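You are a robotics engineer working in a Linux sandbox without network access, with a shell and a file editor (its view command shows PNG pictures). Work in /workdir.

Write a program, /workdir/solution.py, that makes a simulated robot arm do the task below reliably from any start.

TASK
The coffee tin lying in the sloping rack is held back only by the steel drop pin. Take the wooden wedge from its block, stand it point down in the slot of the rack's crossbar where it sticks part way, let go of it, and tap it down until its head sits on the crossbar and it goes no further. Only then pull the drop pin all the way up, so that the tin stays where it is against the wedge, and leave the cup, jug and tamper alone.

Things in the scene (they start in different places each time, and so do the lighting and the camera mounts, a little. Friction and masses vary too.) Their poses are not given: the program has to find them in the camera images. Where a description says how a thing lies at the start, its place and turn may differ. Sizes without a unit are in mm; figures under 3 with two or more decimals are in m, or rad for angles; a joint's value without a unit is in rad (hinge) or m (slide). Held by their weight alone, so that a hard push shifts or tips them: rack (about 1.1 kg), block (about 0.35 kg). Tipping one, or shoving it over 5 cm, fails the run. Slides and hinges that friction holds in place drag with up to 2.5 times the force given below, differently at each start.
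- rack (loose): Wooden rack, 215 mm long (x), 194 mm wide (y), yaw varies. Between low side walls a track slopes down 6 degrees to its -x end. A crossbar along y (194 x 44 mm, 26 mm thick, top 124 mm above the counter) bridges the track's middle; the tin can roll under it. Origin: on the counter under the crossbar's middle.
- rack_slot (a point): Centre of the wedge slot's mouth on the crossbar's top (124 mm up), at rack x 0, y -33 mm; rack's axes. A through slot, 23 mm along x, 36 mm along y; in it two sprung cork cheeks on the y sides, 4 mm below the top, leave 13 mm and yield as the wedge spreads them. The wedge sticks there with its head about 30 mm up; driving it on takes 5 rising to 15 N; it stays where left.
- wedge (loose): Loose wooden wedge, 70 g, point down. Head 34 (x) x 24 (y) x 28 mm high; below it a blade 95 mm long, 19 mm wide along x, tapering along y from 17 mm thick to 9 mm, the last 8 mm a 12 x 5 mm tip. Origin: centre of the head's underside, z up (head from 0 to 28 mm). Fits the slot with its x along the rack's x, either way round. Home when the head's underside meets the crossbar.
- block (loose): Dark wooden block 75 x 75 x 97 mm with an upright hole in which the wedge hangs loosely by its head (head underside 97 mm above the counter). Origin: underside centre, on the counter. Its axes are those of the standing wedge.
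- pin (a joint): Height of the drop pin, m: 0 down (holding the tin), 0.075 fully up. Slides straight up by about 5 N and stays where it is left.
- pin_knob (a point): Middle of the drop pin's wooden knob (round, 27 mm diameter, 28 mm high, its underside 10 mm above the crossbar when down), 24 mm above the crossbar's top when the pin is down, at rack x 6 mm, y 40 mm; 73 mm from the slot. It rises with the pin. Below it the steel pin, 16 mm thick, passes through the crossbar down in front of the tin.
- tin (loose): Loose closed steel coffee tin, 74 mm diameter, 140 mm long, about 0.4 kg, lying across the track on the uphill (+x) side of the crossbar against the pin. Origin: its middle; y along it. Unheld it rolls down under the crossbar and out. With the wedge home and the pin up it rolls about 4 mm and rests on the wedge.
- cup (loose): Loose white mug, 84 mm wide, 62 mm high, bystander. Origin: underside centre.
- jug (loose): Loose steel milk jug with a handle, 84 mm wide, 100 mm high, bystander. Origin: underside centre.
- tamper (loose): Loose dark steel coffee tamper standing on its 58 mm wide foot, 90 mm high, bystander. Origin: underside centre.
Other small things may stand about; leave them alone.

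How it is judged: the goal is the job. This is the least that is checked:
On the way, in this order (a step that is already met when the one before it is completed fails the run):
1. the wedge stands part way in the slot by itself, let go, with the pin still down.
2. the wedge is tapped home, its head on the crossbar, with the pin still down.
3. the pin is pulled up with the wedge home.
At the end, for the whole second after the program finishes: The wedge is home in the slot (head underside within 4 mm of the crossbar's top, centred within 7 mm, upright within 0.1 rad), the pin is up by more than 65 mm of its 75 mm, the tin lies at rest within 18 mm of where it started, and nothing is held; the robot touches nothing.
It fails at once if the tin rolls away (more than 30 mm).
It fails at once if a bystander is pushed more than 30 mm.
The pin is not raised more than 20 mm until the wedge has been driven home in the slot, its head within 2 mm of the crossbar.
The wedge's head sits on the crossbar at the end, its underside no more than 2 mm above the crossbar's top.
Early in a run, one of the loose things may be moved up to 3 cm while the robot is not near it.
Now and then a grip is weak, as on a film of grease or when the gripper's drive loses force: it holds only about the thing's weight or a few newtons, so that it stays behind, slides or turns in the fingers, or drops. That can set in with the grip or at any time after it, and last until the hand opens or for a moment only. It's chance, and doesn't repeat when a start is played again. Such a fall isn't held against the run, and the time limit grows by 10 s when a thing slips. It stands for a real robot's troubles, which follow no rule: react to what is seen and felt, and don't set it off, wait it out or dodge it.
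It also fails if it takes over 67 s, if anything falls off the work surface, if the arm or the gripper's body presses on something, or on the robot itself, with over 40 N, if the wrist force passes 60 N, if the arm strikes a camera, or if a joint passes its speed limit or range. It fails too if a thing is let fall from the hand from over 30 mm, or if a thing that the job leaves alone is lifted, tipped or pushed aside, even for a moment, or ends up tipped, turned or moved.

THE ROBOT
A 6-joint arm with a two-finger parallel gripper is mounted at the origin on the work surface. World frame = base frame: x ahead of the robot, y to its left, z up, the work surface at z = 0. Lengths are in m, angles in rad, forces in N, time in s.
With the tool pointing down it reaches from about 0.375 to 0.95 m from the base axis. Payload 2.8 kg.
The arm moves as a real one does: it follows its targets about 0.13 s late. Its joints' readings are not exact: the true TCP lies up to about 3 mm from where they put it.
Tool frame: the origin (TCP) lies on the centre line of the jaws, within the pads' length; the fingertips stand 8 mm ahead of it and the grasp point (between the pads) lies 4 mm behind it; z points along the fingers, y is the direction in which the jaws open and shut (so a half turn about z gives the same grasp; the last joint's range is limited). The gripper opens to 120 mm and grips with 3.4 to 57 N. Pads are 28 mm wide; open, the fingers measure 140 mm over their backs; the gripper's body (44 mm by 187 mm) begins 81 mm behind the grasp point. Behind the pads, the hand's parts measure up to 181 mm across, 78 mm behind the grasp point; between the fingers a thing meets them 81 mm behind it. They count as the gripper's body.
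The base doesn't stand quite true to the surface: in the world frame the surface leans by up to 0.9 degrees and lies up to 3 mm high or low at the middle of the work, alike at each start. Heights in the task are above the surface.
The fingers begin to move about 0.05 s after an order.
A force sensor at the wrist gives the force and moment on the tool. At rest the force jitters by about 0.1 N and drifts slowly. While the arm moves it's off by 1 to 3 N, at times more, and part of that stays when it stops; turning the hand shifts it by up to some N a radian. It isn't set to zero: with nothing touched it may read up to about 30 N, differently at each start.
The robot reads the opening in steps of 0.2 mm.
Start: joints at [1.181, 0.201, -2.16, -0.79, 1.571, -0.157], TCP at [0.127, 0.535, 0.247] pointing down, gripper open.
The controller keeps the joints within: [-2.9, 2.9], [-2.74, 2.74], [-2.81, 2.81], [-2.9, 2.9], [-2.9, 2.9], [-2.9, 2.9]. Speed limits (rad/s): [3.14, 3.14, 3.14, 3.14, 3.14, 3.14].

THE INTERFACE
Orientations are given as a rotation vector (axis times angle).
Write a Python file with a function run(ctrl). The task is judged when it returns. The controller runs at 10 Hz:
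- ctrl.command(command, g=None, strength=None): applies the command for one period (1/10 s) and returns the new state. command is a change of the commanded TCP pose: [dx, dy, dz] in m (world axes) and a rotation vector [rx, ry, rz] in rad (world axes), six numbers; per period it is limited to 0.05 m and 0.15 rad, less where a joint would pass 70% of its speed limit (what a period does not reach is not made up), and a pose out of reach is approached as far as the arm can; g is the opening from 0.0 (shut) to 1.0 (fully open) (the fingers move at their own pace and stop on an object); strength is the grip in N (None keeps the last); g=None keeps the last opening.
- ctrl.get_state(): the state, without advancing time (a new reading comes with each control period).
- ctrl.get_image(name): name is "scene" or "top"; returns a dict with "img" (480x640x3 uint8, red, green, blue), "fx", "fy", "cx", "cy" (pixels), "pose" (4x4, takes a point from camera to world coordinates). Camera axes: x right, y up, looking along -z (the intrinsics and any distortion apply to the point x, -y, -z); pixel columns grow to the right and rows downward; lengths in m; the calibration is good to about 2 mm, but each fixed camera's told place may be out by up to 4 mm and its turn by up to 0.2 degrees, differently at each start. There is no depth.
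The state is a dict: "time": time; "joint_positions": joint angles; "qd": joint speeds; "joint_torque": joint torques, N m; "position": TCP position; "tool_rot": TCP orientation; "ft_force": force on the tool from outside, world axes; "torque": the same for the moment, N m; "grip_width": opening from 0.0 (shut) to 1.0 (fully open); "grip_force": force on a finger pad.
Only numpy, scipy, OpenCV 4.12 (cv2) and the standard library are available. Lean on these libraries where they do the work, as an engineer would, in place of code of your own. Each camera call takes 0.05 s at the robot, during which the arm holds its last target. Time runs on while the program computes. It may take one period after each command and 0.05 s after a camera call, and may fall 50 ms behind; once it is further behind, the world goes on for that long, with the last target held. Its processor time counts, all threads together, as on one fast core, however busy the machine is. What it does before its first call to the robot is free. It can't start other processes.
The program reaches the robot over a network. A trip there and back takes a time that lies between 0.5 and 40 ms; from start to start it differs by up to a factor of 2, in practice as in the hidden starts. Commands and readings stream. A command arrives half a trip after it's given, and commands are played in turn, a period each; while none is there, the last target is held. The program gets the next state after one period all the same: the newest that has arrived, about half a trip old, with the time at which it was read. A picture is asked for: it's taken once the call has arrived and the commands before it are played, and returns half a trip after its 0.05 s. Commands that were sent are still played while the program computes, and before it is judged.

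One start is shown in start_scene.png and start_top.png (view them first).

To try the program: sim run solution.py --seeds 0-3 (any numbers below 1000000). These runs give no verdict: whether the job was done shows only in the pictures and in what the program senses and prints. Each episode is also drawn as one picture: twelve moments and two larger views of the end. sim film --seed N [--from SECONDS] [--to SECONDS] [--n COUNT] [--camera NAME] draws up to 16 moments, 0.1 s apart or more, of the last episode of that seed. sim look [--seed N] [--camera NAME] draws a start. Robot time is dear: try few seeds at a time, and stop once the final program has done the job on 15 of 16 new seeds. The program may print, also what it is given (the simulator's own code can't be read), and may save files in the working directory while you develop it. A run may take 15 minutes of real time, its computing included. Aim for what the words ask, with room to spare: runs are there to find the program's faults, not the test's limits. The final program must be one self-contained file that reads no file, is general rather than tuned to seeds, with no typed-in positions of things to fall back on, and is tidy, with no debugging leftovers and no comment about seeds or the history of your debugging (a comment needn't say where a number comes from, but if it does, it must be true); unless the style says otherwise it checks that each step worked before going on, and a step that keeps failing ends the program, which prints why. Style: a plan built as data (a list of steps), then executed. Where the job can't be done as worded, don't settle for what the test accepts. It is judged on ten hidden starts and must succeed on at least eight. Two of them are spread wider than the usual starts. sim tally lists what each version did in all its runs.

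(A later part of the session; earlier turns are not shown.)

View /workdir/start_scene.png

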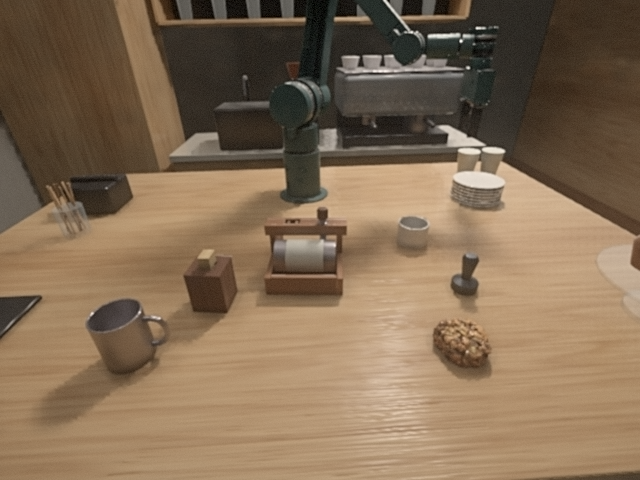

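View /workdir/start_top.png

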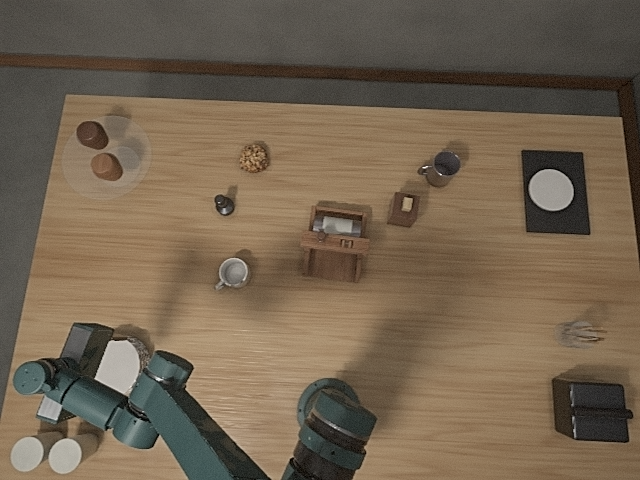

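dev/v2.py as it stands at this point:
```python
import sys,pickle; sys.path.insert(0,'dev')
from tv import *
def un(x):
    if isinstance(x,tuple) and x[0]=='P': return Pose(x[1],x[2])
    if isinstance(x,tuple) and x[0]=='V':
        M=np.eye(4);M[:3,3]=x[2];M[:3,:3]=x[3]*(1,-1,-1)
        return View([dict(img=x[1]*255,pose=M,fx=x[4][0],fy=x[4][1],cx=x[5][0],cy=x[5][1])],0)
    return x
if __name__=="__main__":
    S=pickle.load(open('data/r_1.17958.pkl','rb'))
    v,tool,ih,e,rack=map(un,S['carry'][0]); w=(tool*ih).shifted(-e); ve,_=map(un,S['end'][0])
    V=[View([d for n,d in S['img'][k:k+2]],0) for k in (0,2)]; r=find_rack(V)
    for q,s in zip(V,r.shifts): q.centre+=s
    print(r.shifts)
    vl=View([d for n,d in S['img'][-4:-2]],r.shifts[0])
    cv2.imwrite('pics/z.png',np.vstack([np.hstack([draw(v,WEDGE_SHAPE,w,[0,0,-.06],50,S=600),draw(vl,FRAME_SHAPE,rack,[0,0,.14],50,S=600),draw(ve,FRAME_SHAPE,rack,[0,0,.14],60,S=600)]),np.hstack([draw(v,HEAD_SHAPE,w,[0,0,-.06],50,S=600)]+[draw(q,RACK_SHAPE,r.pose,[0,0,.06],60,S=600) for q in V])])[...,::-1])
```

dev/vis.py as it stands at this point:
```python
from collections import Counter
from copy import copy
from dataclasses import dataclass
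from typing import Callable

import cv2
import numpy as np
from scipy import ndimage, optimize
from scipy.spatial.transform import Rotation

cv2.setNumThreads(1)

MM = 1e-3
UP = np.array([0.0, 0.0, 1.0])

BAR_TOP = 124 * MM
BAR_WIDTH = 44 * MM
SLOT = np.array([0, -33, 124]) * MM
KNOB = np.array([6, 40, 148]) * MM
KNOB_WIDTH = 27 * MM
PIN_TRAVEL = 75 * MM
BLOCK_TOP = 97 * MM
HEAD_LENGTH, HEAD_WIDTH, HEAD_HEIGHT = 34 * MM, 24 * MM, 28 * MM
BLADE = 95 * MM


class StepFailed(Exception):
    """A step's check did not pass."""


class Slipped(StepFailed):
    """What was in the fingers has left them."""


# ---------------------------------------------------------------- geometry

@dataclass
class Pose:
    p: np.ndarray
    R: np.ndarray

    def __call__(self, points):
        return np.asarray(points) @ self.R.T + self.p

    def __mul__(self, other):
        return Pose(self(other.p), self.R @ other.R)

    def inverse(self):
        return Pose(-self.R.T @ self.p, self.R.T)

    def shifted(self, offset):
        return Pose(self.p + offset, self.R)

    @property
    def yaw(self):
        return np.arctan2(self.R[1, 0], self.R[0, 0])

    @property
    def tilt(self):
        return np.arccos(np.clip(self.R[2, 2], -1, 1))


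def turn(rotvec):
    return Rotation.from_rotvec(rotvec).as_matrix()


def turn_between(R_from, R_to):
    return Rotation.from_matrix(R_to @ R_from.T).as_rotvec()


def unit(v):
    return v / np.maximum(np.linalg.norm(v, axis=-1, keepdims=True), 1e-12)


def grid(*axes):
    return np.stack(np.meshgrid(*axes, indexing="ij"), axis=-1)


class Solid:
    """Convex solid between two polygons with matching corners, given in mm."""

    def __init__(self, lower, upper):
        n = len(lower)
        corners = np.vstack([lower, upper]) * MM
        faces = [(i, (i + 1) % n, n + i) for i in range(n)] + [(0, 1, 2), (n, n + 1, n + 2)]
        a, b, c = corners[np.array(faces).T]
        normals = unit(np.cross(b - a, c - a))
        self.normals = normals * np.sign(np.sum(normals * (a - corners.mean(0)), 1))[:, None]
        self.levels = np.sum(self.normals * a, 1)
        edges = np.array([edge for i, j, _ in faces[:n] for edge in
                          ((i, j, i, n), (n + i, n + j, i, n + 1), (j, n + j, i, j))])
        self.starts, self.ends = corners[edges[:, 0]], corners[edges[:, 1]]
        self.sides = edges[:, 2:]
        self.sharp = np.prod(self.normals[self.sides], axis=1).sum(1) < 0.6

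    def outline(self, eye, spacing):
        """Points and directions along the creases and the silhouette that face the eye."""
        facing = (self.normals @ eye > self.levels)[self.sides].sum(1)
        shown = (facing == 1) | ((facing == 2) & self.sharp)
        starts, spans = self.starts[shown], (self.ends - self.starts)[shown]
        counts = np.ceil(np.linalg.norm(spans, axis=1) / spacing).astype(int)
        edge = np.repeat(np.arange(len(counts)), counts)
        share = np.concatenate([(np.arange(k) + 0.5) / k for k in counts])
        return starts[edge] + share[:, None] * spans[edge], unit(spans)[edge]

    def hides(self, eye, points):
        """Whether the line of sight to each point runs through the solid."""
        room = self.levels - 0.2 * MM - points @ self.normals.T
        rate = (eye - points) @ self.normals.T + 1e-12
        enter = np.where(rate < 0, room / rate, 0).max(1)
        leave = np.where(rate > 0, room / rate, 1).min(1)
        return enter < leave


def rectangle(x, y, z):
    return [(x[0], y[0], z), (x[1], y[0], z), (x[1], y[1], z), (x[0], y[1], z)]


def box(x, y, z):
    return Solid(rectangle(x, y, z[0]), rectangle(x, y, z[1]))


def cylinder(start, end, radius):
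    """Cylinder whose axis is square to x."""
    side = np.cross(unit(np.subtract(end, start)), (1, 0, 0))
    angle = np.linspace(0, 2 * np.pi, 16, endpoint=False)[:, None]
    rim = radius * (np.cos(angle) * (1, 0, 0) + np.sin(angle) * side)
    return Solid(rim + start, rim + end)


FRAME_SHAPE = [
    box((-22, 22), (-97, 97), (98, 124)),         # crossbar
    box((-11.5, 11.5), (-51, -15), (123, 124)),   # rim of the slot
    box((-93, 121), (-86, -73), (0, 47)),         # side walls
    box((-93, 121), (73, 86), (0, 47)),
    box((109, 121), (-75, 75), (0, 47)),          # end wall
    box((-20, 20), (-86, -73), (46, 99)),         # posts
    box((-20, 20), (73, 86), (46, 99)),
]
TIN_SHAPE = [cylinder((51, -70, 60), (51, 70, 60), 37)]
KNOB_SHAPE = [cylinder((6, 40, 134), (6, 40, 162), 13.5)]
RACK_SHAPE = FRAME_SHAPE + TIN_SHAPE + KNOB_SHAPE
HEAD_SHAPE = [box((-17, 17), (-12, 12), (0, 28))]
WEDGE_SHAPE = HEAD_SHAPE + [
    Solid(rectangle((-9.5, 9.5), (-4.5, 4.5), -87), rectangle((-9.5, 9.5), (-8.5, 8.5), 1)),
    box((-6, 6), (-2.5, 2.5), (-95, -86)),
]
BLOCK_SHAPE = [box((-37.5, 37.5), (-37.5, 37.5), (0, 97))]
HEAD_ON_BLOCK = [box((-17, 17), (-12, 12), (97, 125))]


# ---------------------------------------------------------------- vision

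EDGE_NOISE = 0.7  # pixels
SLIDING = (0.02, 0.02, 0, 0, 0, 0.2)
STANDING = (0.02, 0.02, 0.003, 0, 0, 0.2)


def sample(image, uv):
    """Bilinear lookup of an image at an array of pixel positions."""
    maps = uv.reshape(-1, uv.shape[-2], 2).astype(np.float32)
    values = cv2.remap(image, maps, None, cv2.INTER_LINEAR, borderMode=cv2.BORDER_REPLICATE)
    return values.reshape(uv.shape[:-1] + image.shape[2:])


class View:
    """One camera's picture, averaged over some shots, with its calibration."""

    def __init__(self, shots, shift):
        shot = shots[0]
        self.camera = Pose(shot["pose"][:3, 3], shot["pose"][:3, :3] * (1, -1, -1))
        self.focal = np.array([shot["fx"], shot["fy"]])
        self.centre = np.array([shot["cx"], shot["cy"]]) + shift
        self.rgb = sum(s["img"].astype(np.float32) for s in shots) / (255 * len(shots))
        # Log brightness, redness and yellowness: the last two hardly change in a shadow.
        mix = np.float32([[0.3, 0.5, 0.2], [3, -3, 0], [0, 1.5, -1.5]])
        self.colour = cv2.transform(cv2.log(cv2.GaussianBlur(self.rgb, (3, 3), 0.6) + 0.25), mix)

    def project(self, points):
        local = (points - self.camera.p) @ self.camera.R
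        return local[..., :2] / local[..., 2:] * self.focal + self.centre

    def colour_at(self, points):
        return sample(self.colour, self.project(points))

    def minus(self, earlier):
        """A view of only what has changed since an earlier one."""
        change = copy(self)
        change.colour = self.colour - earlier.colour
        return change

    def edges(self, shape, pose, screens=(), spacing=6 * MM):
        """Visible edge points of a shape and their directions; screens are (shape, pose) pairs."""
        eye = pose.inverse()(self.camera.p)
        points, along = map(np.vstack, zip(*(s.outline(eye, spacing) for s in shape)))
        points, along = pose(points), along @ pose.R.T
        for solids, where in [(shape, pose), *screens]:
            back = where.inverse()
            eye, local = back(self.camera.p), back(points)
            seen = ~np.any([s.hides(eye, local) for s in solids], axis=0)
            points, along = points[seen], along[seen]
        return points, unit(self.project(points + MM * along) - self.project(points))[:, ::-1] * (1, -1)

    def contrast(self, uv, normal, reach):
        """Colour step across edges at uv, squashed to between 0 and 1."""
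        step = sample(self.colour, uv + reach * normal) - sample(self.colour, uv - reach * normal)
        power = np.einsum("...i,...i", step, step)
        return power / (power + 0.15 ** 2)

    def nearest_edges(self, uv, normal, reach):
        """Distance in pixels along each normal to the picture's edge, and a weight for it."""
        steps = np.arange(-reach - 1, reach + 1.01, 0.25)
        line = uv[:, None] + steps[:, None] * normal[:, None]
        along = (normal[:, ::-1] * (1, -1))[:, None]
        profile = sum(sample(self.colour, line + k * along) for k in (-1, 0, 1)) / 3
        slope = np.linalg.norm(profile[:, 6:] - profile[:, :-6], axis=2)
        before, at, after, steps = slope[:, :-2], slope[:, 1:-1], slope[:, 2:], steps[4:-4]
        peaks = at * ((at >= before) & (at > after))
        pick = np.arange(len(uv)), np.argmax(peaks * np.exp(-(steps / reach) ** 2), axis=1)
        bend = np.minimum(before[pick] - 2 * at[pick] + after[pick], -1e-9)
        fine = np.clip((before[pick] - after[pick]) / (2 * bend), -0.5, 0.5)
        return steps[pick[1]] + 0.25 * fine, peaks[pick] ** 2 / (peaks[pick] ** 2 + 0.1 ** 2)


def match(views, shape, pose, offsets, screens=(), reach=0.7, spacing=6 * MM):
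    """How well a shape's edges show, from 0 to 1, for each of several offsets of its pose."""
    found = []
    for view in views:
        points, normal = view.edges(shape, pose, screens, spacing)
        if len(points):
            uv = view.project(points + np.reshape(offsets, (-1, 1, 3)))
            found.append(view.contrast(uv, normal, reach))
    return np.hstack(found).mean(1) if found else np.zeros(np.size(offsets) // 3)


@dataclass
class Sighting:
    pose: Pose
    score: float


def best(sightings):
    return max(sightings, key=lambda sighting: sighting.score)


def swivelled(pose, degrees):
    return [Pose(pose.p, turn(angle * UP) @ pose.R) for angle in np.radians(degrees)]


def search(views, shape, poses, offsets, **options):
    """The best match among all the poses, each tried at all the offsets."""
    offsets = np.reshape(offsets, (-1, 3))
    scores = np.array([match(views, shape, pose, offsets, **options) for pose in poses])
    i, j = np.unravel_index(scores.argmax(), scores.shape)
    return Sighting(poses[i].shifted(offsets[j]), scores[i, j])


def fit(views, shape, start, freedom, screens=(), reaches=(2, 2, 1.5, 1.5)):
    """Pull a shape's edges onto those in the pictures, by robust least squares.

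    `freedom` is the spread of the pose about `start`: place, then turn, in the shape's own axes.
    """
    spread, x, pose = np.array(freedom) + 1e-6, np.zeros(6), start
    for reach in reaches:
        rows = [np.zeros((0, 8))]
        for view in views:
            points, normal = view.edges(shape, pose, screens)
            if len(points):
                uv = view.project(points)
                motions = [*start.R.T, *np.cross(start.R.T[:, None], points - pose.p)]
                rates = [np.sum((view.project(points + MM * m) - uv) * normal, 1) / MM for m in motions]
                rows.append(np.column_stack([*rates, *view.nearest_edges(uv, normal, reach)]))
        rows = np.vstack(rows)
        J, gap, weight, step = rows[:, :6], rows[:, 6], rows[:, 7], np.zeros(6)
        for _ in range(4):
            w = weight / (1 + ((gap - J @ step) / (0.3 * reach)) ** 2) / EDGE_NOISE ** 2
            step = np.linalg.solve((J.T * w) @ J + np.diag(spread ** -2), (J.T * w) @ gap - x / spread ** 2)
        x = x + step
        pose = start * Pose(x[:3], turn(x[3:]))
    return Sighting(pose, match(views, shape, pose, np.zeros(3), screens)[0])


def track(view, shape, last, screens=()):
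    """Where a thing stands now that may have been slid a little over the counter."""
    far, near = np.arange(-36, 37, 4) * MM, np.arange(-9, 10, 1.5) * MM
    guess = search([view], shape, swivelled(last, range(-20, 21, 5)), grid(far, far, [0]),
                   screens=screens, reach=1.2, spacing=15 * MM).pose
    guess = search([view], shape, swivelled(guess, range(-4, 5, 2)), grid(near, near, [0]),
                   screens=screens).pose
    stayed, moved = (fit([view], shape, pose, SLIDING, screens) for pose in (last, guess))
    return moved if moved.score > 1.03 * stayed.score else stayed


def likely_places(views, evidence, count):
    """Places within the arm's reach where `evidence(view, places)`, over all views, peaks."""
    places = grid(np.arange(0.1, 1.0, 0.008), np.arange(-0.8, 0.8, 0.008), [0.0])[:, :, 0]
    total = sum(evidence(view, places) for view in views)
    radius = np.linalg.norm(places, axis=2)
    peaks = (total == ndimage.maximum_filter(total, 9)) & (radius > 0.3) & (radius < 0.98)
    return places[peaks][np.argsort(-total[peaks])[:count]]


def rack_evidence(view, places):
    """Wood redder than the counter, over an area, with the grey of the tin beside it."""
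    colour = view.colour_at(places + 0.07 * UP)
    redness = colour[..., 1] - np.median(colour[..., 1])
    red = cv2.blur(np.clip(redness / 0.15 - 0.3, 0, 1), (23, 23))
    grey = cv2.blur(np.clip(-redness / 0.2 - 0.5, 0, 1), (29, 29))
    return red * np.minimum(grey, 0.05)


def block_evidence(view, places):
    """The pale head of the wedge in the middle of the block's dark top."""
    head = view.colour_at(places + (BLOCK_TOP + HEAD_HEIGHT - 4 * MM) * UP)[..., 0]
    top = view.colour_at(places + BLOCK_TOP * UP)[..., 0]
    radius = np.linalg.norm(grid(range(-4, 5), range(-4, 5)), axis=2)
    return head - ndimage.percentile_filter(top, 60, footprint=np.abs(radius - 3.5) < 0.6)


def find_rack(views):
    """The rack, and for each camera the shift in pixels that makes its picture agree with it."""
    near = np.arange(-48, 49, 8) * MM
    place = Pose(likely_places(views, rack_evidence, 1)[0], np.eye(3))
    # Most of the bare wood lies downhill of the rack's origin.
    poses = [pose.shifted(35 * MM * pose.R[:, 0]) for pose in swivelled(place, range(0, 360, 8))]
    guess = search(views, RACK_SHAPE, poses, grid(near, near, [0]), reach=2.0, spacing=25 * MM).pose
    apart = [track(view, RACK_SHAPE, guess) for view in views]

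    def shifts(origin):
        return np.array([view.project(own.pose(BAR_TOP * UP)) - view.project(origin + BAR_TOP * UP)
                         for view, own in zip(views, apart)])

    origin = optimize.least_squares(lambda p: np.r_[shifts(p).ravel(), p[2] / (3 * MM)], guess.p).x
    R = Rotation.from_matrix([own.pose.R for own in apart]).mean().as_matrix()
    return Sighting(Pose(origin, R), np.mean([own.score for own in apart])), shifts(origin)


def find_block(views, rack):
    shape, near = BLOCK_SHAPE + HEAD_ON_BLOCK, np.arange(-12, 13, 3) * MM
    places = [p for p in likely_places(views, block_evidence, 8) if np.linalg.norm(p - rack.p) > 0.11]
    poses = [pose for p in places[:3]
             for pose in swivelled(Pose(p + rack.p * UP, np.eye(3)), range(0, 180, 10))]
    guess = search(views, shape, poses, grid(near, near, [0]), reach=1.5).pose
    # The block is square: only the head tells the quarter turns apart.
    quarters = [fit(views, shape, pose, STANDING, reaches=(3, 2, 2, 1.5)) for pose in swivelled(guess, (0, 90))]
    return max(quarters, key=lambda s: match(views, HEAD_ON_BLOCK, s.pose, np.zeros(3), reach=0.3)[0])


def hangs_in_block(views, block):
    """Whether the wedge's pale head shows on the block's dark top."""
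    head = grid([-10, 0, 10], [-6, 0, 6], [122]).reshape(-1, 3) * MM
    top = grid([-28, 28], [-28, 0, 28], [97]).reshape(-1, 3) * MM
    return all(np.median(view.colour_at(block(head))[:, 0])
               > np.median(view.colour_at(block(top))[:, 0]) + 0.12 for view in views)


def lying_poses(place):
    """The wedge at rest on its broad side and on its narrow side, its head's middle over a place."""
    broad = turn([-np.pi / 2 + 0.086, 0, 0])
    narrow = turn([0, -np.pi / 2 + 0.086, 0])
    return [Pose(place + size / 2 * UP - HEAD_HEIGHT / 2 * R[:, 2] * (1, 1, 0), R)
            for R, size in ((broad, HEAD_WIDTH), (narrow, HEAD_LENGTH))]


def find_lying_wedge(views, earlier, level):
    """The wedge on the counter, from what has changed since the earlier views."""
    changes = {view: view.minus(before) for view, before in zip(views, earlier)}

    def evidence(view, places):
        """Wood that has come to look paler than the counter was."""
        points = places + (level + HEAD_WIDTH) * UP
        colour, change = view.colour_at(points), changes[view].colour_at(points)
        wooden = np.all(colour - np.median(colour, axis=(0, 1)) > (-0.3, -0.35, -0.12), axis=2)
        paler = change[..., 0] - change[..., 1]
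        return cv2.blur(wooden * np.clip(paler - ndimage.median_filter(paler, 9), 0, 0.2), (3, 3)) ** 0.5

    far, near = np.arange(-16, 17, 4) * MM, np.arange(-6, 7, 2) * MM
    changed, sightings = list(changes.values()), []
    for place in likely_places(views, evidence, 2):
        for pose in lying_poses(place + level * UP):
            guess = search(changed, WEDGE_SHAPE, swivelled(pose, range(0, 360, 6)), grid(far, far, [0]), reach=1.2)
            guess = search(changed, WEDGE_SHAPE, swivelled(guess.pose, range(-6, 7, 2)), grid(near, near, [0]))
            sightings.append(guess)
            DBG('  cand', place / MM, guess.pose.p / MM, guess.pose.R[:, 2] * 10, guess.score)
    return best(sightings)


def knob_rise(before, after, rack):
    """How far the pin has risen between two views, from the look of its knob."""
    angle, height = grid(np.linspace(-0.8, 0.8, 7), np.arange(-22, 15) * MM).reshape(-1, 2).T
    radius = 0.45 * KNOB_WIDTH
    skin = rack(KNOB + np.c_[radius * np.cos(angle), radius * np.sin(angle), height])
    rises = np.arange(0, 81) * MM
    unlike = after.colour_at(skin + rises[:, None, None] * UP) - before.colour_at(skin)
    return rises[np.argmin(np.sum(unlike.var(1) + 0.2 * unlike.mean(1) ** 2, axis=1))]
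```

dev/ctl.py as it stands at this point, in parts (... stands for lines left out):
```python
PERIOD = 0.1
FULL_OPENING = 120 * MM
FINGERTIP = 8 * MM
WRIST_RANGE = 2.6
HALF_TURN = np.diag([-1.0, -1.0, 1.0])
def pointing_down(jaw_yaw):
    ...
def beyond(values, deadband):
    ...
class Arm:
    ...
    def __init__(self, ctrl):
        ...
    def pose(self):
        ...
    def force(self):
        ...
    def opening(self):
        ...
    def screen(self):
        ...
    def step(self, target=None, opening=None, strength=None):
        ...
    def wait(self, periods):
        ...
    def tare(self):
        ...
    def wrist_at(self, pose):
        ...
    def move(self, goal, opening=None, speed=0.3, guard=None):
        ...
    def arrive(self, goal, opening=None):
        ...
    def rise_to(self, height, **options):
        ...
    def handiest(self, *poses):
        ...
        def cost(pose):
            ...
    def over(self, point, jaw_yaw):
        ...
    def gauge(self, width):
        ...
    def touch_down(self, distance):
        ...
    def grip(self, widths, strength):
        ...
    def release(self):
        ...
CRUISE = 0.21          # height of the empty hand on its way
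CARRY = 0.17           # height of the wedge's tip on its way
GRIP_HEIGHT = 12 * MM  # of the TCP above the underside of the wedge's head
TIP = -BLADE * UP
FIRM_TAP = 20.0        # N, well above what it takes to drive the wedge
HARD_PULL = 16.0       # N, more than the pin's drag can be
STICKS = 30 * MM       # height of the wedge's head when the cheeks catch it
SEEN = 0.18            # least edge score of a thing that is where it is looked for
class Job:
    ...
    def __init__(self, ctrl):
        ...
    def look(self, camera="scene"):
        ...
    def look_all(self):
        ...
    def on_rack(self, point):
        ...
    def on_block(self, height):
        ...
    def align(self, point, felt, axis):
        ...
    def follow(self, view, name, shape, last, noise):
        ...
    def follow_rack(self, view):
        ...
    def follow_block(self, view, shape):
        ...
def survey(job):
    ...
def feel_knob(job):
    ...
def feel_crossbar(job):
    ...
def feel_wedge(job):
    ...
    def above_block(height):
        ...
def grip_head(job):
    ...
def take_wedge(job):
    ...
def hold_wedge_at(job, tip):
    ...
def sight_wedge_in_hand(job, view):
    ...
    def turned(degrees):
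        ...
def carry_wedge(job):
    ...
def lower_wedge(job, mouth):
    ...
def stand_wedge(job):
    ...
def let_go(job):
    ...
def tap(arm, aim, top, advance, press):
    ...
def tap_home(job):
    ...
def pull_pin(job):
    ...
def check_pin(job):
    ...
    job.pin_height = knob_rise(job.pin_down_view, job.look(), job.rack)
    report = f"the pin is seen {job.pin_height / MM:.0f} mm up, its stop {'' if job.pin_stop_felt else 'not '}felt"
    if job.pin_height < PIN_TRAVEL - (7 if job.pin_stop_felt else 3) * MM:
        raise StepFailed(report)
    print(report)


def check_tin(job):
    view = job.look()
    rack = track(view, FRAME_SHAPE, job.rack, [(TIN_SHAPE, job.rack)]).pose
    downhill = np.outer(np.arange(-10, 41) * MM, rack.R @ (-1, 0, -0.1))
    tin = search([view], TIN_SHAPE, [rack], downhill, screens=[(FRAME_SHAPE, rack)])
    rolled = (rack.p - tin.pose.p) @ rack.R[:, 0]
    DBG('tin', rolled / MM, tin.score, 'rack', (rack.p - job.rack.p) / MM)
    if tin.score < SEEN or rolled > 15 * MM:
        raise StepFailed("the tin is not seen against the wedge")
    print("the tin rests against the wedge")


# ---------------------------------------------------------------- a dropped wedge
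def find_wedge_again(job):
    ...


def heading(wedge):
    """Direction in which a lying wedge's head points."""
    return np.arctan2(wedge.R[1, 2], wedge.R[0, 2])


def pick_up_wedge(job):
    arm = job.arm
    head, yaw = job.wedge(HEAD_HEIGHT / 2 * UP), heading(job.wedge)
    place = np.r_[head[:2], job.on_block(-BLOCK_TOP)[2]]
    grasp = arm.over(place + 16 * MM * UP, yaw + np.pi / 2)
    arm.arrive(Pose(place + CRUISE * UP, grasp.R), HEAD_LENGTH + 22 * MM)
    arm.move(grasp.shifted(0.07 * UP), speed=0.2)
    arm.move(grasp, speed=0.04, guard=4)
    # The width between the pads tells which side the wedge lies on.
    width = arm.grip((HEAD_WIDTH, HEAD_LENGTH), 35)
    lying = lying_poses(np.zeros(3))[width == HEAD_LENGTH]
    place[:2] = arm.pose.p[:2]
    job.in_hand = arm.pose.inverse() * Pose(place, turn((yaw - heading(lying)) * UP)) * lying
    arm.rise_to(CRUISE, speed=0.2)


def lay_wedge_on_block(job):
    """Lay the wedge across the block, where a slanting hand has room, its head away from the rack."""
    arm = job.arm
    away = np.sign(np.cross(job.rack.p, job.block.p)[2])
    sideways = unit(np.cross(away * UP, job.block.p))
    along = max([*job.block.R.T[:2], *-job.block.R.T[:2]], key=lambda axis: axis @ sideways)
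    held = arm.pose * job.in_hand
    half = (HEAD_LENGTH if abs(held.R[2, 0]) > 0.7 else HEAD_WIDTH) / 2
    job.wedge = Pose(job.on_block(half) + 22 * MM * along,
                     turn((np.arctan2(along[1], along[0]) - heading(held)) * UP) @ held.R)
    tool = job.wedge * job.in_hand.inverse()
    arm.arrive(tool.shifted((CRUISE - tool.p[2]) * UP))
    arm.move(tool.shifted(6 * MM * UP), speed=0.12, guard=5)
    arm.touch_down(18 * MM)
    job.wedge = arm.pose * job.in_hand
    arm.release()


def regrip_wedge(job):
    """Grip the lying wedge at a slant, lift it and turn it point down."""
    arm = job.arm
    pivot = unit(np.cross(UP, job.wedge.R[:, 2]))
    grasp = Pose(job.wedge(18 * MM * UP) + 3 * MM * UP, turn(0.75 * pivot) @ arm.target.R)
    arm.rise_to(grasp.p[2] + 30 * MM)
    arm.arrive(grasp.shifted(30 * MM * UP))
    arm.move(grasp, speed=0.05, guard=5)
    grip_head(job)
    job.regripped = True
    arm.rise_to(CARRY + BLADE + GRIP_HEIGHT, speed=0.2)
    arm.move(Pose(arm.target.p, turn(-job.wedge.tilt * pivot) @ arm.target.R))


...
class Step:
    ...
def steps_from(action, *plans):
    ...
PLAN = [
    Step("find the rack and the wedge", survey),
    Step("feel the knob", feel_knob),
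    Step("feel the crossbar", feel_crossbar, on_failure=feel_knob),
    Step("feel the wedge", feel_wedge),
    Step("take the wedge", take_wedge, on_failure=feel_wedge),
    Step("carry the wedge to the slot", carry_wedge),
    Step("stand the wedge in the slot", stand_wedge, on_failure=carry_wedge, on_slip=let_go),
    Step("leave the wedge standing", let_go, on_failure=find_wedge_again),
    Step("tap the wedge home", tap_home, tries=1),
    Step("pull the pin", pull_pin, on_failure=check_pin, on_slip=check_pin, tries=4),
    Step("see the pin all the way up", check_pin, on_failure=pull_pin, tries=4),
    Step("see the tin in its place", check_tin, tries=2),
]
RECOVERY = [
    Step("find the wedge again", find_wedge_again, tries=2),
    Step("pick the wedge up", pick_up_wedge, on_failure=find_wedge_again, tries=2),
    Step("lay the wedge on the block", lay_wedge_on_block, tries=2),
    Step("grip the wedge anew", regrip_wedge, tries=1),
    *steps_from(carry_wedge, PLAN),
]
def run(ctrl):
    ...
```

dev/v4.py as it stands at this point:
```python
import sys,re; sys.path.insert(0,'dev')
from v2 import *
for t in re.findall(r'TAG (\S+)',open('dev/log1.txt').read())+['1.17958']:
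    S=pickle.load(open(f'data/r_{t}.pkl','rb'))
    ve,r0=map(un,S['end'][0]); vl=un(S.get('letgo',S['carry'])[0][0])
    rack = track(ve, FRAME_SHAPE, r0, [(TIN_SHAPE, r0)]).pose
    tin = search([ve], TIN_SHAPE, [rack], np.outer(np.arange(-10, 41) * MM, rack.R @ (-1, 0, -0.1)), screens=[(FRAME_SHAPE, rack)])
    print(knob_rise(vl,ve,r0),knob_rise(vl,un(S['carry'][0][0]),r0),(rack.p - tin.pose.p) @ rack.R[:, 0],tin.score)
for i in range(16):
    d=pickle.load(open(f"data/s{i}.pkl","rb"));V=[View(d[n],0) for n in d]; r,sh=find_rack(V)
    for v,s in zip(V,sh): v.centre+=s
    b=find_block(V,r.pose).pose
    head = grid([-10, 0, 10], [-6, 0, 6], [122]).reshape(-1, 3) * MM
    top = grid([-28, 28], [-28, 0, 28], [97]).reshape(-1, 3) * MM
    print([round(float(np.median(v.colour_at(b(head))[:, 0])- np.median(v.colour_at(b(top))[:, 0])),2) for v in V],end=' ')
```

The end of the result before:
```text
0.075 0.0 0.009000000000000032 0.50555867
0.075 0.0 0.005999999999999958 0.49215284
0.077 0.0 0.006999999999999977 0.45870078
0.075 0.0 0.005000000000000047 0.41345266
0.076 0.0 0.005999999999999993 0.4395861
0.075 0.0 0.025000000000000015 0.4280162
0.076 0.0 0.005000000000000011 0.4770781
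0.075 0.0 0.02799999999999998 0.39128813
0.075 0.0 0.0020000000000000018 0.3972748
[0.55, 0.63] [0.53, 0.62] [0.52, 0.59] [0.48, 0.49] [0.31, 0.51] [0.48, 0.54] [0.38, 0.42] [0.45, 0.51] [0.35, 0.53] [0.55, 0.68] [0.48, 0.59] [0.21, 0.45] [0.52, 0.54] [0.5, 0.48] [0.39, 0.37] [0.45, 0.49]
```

```bash
cd /workdir; python3 - <<'E'
def rep(a,b,new):
    global s
    i=s.index(a); j=s.index(b,i) if b else len(s); s=s[:i]+new+s[j:]
s=open('dev/vis.py').read()
rep('def knob_rise',None,'''def travel_seen(before, after, skin, direction, distances):
    """How far a thing has gone between two views, by the colours at points on its surface."""
    unlike = after.colour_at(skin + distances[:, None, None] * direction) - before.colour_at(skin)
    return distances[np.argmin(np.sum(unlike.var(1) + 0.2 * unlike.mean(1) ** 2, axis=1))]


def knob_rise(before, after, rack):
    angle, z = grid(np.linspace(-0.8, 0.8, 7), np.arange(-22, 15)).reshape(-1, 2).T
    skin = KNOB + np.c_[12 * np.cos(angle), 12 * np.sin(angle), z] * MM
    return travel_seen(before, after, rack(skin), UP, np.arange(0, 81) * MM)


def tin_roll(before, after, rack):
    angle, y = grid(np.linspace(0, 2, 21), np.arange(-68, 69, 4)).reshape(-1, 2).T
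    skin = np.c_[51 + 37 * np.cos(angle), y, 60 + 37 * np.sin(angle)] * MM
    greyness = [-np.median(view.colour_at(rack(skin))[:, 1]) for view in (before, after)]
    if greyness[1] < greyness[0] - 0.2:
        return np.inf
    return travel_seen(before, after, rack(skin), rack.R @ (-1, 0, -0.1), np.arange(-10, 61) * MM)
''')
rep('def lying_poses','def find_lying','''def lying(thickness, support=87):
    """The wedge at rest on its side, its head `thickness` high and pointing along x.

    It rests on the head's lower edge, at the origin, and on the blade, `support` mm from there.
    """
    broad = thickness == HEAD_WIDTH
    blade = 17 - 8 * support / 87 if broad else 19
    droop = (thickness / MM - blade) / 2 / support
    return Pose(thickness / 2 * UP, turn([0, np.pi / 2 - droop, 0]) @ turn(broad * np.pi / 2 * UP))


''')
s=s.replace('''        for pose in lying_poses(place + level * UP):
            guess = search(changed, WEDGE_SHAPE, swivelled(pose, range(0, 360, 6)), grid(far, far, [0]), reach=1.2)
''','''        for thickness in (HEAD_WIDTH, HEAD_LENGTH):
            wedge = lying(thickness).shifted([-HEAD_HEIGHT / 2, 0, 0])
            poses = [spot * wedge for spot in swivelled(Pose(place + level * UP, np.eye(3)), range(0, 360, 6))]
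            guess = search(changed, WEDGE_SHAPE, poses, grid(far, far, [0]), reach=1.2)
''')
open('dev/vis.py','w').write(s)
s=open('dev/ctl.py').read()
rep('def check_tin','# -----','''def check_tin(job):
    rolled = tin_roll(job.pin_down_view, job.look(), job.rack)
    if rolled > 15 * MM:
        raise StepFailed("the tin is not seen against the wedge")
    print(f"the tin rests against the wedge, {rolled / MM:.0f} mm further down")


''')
rep('def pick_up_wedge','def regrip_wedge','''def pick_up_wedge(job):
    arm = job.arm
    head, yaw = job.wedge(HEAD_HEIGHT / 2 * UP), heading(job.wedge)
    counter = job.on_block(-BLOCK_TOP)[2]
    grasp = Pose(np.r_[head[:2], counter + 16 * MM], pointing_down(yaw + np.pi / 2))
    # This way round leaves the last joint the most room at the slot.
    if abs(arm.wrist_at(grasp)[1]) > WRIST_RANGE:
        grasp.R = grasp.R @ HALF_TURN
    arm.arrive(grasp.shifted(CRUISE * UP), HEAD_LENGTH + 22 * MM)
    arm.move(grasp.shifted(0.07 * UP), speed=0.2, guard=8)
    arm.move(grasp, speed=0.05, guard=4)
    # The width between the pads tells which side the wedge lies on.
    thickness = HEAD_WIDTH if arm.grip((HEAD_WIDTH, HEAD_LENGTH), 35) == HEAD_LENGTH else HEAD_LENGTH
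    spot = Pose(np.r_[job.wedge.p[:2], counter], turn(yaw * UP))
    job.in_hand = arm.pose.inverse() * spot * lying(thickness)
    job.in_hand.p[1] = 0
    arm.rise_to(CRUISE, speed=0.2)


def lay_wedge_on_block(job):
    """Lay the wedge across the block, where a slanting hand has room, its head away from the rack."""
    arm = job.arm
    away = np.sign(np.cross(job.rack.p, job.block.p)[2])
    sideways = np.cross(away * UP, job.block.p)
    top = max(swivelled(Pose(job.on_block(0), job.block.R), range(0, 360, 90)),
              key=lambda pose: pose.R[:, 0] @ sideways)
    spot = top.shifted(22 * MM * top.R[:, 0])
    thickness = HEAD_WIDTH if arm.held_width == HEAD_LENGTH else HEAD_LENGTH
    tool = spot * lying(thickness) * job.in_hand.inverse()
    arm.arrive(tool.shifted((CRUISE - tool.p[2]) * UP))
    arm.move(tool.shifted(5 * MM * UP), speed=0.12, guard=5)
    arm.touch_down(18 * MM)
    arm.release()
    job.wedge = Pose((arm.pose * job.in_hand).p, spot.R @ lying(thickness, support=22 + 37.5).R)


''')
open('dev/ctl.py','w').write(s)
E
cat > dev/v4.py <<'E'
import sys,re; sys.path.insert(0,'dev')
from v2 import *
for t in re.findall(r'TAG (\S+)',open('dev/log1.txt').read())+['1.17958']:
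    S=pickle.load(open(f'data/r_{t}.pkl','rb'))
    ve,r0=map(un,S['end'][0]); vl=un(S.get('letgo',S['carry'])[0][0])
    print(knob_rise(vl,ve,r0),tin_roll(vl,ve,r0))
E
python3 dev/v4.py
cat > dev/inj.py <<'E'
VERBOSE=1
_cur=['',0,False,0]
_DBG=DBG
def DBG(*a):
    if a[0]=='==': _cur[0],_cur[1]=a[1],0
    _DBG(*a)
_cmd=_C.command
def _c2(s,c,g=None,st=None):
    _cur[1]+=1
    if _S['img']:
        f=FAULTS.get("%.5f"%_S['img'][0][1]['pose'][0][3])
        if f and not _cur[2] and _cur[0].startswith(f[0]) and f[1](_cur[1],_S['st'][-1]):
            _cur[2]=True;_cur[3]=3; print('INJECT')
    if _cur[3]:
        _cur[3]-=1; g=0.36 if _cur[3] else 0
    return _cmd(s,c,g,st)
_C.command=_c2
FAULTS={'1.18130':('carry',lambda n,s:n==7),'1.18488':('carry',lambda n,s:n==6),'1.21152':('carry',lambda n,s:n==7),
'1.19946':('take',lambda n,s:s['grip_force']>10 and s['position'][2]>.12),'1.19804':('pull',lambda n,s:s['grip_force']>10 and s['position'][2]>.17)}
E
cat dev/vis.py dev/ctl.py dev/dbg.py dev/inj.py > dev/exp.py; sim run dev/exp.py --seeds 1,2,3,5,8 > dev/log2.txt; grep -v -E '^    (tap \[|lower \[|pin -?[0-9]|== feel)' dev/log2.txt
```

```text
0.075 0.006
0.075 0.006
0.077 0.008
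0.075 0.007
0.076 0.006
0.075 0.006
0.076 0.007
0.075 0.006
0.075 0.0
seed 1: stopped at 27.58 s: the force at the wrist passed 60 N (27.58 s, 1.46 s of it while the program computed)
  peaks (forces smoothed over 0.04 s; joint_speed as a share of its limit): {'wrist_N': 62.13, 'joint_speed': 0.67}
  printed:
    == find the rack and the wedge 0.10
    survey [579.5 194.3  -2.9] 15.25 0.45 [ 602.9 -242.8   -4.2] 1.04 0.47
    rack [ 0.  0. -0.] 0.08 0.50
    eye_to_hand [0.3 0.9 1.1]
    block [ 0.7 -0.8 -0. ] 1.34 0.38
    wedge y 1.10
    == take the wedge 16.95
    == carry the wedge to the slot 21.75
    INJECT
    at 22.8 s, trying to carry the wedge to the slot: it slipped from the fingers
    == find the wedge again 22.75
    rack [ 0.6 -0.2 -0. ] 0.25 0.48
    block [-3.4 -0.8 -0. ] 2.06 0.47
      cand [628.  88.   0.] [626.3  75.2   7.8] [4.1 9.1 0.9] 0.30
      cand [628.  88.   0.] [626.3  75.2  12.8] [4.1 9.1 0.9] 0.23
      cand [500. 216.   0.] [486.9 224.3   7.8] [-2.4  9.7  0.9] 0.11
      cand [500. 216.   0.] [484.9 202.3  12.8] [-2.7  9.6  0.9] 0.09
    == pick the wedge up 24.45
    TAG 1.18130
seed 2: ran (56.92 s, 1.12 s of it while the program computed)
  peaks (forces smoothed over 0.04 s; joint_speed as a share of its limit): {'wrist_N': 23.19, 'joint_speed': 0.7}
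  printed:
    == find the rack and the wedge 0.10
    survey [616.5  82.    0.9] -14.04 0.50 [ 388.9 -184.7    1. ] 18.05 0.53
    rack [-0. -0. -0.] 0.08 0.48
    eye_to_hand [-3.5  1.4 -1.9]
    block [-1.   0.9 -0. ] -2.14 0.52
    wedge y 0.59
    == take the wedge 16.88
    INJECT
    at 21.2 s, trying to take the wedge: it slipped from the fingers
    == find the wedge again 21.18
    rack [ 1.1 -0.2 -0. ] 0.25 0.48
    block [-1.8  2.3 -0. ] -0.38 0.54
    the wedge is still in its block
    block [-1.6  2.2 -0. ] -0.25 0.50
    wedge y -0.38
    == take the wedge 29.27
    == carry the wedge to the slot 34.07
    rack [ 1.2  0.1 -0. ] 0.28 0.48
    in hand 0.50 0.50 [-0.9 -3.6  6. ]
    == stand the wedge in the slot 35.78
    lowered 27.52 [  0.9  -0.8 -67.5] [-0.6 -1.2  3.2]
    == leave the wedge standing 40.37
    the wedge stands in the slot, its head 29 mm up
    == tap the wedge home 43.18
    tap 19.01 5.51 6.50
    tap 11.92 6.65 6.50
    tap 5.58 6.77 6.50
    tap 0.06 8.90 6.50
    tap -0.16 15.63 6.50
    tap -0.17 17.61 7.80
    tap -0.19 21.75 8.88
    the wedge is home: head at -0.2 mm, no further at 22 N
    == pull the pin 48.08
    pulled -0.29 7.88 11.98 True
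    == see the pin all the way up 54.38
    the pin is seen 75 mm up, its stop felt
    == see the tin in its place 55.38
    the tin rests against the wedge, 4 mm further down
    done after 55.4 s
    TAG 1.19946
seed 3: ran (50.29 s, 1.0 s of it while the program computed)
  peaks (forces smoothed over 0.04 s; joint_speed as a share of its limit): {'wrist_N': 23.29, 'joint_speed': 0.47}
  printed:
    == find the rack and the wedge 0.10
    survey [550.3 141.7  -0.6] 2.64 0.47 [ 518.1 -260.1   -0.3] 155.32 0.46
    rack [-0.2  0.1 -0. ] -0.04 0.37
    eye_to_hand [-1.7  3.4 -0.4]
    block [ 0.  -0.3 -0. ] 0.67 0.34
    wedge y -0.69
    == take the wedge 17.38
    == carry the wedge to the slot 22.18
    rack [ 0.2  0.2 -0. ] -0.14 0.38
    in hand 0.32 0.32 [0. 0. 3.]
    == stand the wedge in the slot 23.91
    lowered 27.12 [  0.9  -0.2 -67.9] [-1.3 -0.4  4.9]
    == leave the wedge standing 28.61
    the wedge stands in the slot, its head 28 mm up
    == tap the wedge home 31.63
    tap 19.43 5.93 6.50
    tap 12.65 6.21 6.50
    tap 7.71 8.26 6.50
    tap 2.49 8.46 6.50
    tap -0.22 12.89 6.50
    tap -0.27 17.33 6.50
    tap -0.28 19.56 7.63
    tap -0.28 21.58 8.32
    the wedge is home: head at -0.3 mm, no further at 22 N
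    == pull the pin 37.23
    INJECT
    pulled -1.25 6.56 6.34 False
    == see the pin all the way up 43.43
    at 44.4 s, trying to see the pin all the way up: the pin is seen 63 mm up, its stop not felt
    == pull the pin 44.43
    pulled -1.03 7.05 7.05 False
    == see the pin all the way up 47.75
    the pin is seen 76 mm up, its stop not felt
    == see the tin in its place 48.75
    the tin rests against the wedge, 8 mm further down
    done after 48.8 s
    TAG 1.19804
seed 5: ran (67.12 s, 1.5 s of it while the program computed)
  peaks (forces smoothed over 0.04 s; joint_speed as a share of its limit): {'wrist_N': 22.78, 'joint_speed': 0.63}
  printed:
    == find the rack and the wedge 0.10
    survey [566.2  36.2  -0.6] -7.79 0.46 [ 503.3 -425.5    0.4] 2.51 0.58
    rack [0.1 0.2 0. ] -0.19 0.50
    eye_to_hand [0.9 2.5 0.2]
    block [-1.6 -2.9 -0. ] 0.87 0.54
    wedge y 1.16
    == take the wedge 17.23
    == carry the wedge to the slot 21.93
    INJECT
    at 22.8 s, trying to carry the wedge to the slot: it slipped from the fingers
    == find the wedge again 22.83
    rack [ 0.5 -0.4 -0. ] 0.06 0.49
    block [-3.4 -2.6 -0. ] 1.51 0.62
      cand [ 564. -160.    0.] [ 563.  -174.1   12.4] [4.7 8.8 0.9] 0.28
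      cand [ 564. -160.    0.] [ 561.  -174.1   17.4] [5.6 8.3 0.9] 0.21
      cand [532. -64.   0.] [564.4 -42.6  12.4] [-7.2 -6.9  0.9] 0.13
      cand [532. -64.   0.] [565.3 -39.8  17.4] [-7.4 -6.7  0.9] 0.14
    == pick the wedge up 24.83
    == lay the wedge on the block 31.56
    == grip the wedge anew 37.56
    == carry the wedge to the slot 42.76
    rack [ 0.5 -0.3  0. ] -0.01 0.50
    in hand 0.57 0.57 [0. 0. 3.]
    == stand the wedge in the slot 44.78
    lowered 28.03 [  0.9   0.2 -67. ] [-1.   2.6  4.5]
    == leave the wedge standing 49.36
    the wedge stands in the slot, its head 27 mm up
    == tap the wedge home 53.27
    tap 17.48 6.20 6.50
    tap 10.30 5.88 6.50
    tap 5.11 8.34 6.50
    tap 0.09 10.19 6.50
    tap -0.09 14.74 6.50
    tap -0.13 18.47 7.80
    tap -0.15 21.18 8.71
    the wedge is home: head at -0.2 mm, no further at 21 N
    == pull the pin 58.17
    pulled -0.20 5.49 9.18 True
    == see the pin all the way up 64.58
    the pin is seen 76 mm up, its stop felt
    == see the tin in its place 65.58
    the tin rests against the wedge, 6 mm further down
    done after 65.6 s
    TAG 1.18488
seed 8: ran (63.77 s, 1.5 s of it while the program computed)
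  peaks (forces smoothed over 0.04 s; joint_speed as a share of its limit): {'wrist_N': 24.77, 'joint_speed': 0.55}
  printed:
    == find the rack and the wedge 0.10
    survey [439.1  96.5  -1.5] 9.69 0.38 [ 422.1 -386.7   -0.2] 143.66 0.59
    rack [ 0.  -0.1 -0. ] 0.10 0.36
    eye_to_hand [-3.1  3.3  1.3]
    block [-0.5 -0.3 -0. ] -3.45 0.49
    wedge y -1.09
    == take the wedge 16.30
    == carry the wedge to the slot 21.00
    INJECT
    at 22.0 s, trying to carry the wedge to the slot: it slipped from the fingers
    == find the wedge again 22.00
    rack [ 0.8 -0.1 -0. ] 0.08 0.37
    block [-6.6  3.7 -0. ] -4.08 0.57
    the block has moved 8 mm
      cand [428. -80.   0.] [427.5 -91.9  11.8] [-1.4  9.9  0.9] 0.38
      cand [428. -80.   0.] [445.5 -79.9  16.8] [-0.7  9.9  0.9] 0.29
      cand [ 484. -400.    0.] [ 456.7 -404.2   11.8] [8.6 5.  0.9] 0.34
      cand [ 484. -400.    0.] [ 454.7 -412.2   16.8] [8.3 5.6 0.9] 0.34
    == pick the wedge up 23.90
    == lay the wedge on the block 30.62
    == grip the wedge anew 35.12
    == carry the wedge to the slot 40.42
    rack [ 0.4 -0.  -0. ] 0.07 0.35
    in hand 0.45 0.45 [-0.7  3.9  5.9]
    == stand the wedge in the slot 42.54
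    lowered 30.08 [  0.9  -0.6 -64.9] [-0.9  2.4  4.5]
    == leave the wedge standing 47.02
    the wedge stands in the slot, its head 28 mm up
    == tap the wedge home 50.73
    tap 18.93 6.05 6.50
    tap 11.96 6.95 6.50
    tap 5.98 9.28 6.50
    tap 0.17 9.68 6.50
    tap -0.13 23.46 6.50
    tap -0.11 21.93 6.50
    the wedge is home: head at -0.1 mm, no further at 22 N
    == pull the pin 54.93
    pulled -0.80 8.32 12.08 True
    == see the pin all the way up 61.23
    the pin is seen 75 mm up, its stop felt
    == see the tin in its place 62.23
    the tin rests against the wedge, 5 mm further down
    done after 62.2 s
    TAG 1.21152
seed 1 drawn, picture: /workdir/pics/film_31_1.png
seed 2 drawn, picture: /workdir/pics/film_31_2.png
seed 3 drawn, picture: /workdir/pics/film_31_3.png
seed 5 drawn, picture: /workdir/pics/film_31_5.png
seed 8 drawn, picture: /workdir/pics/film_31_8.png
5 run
```

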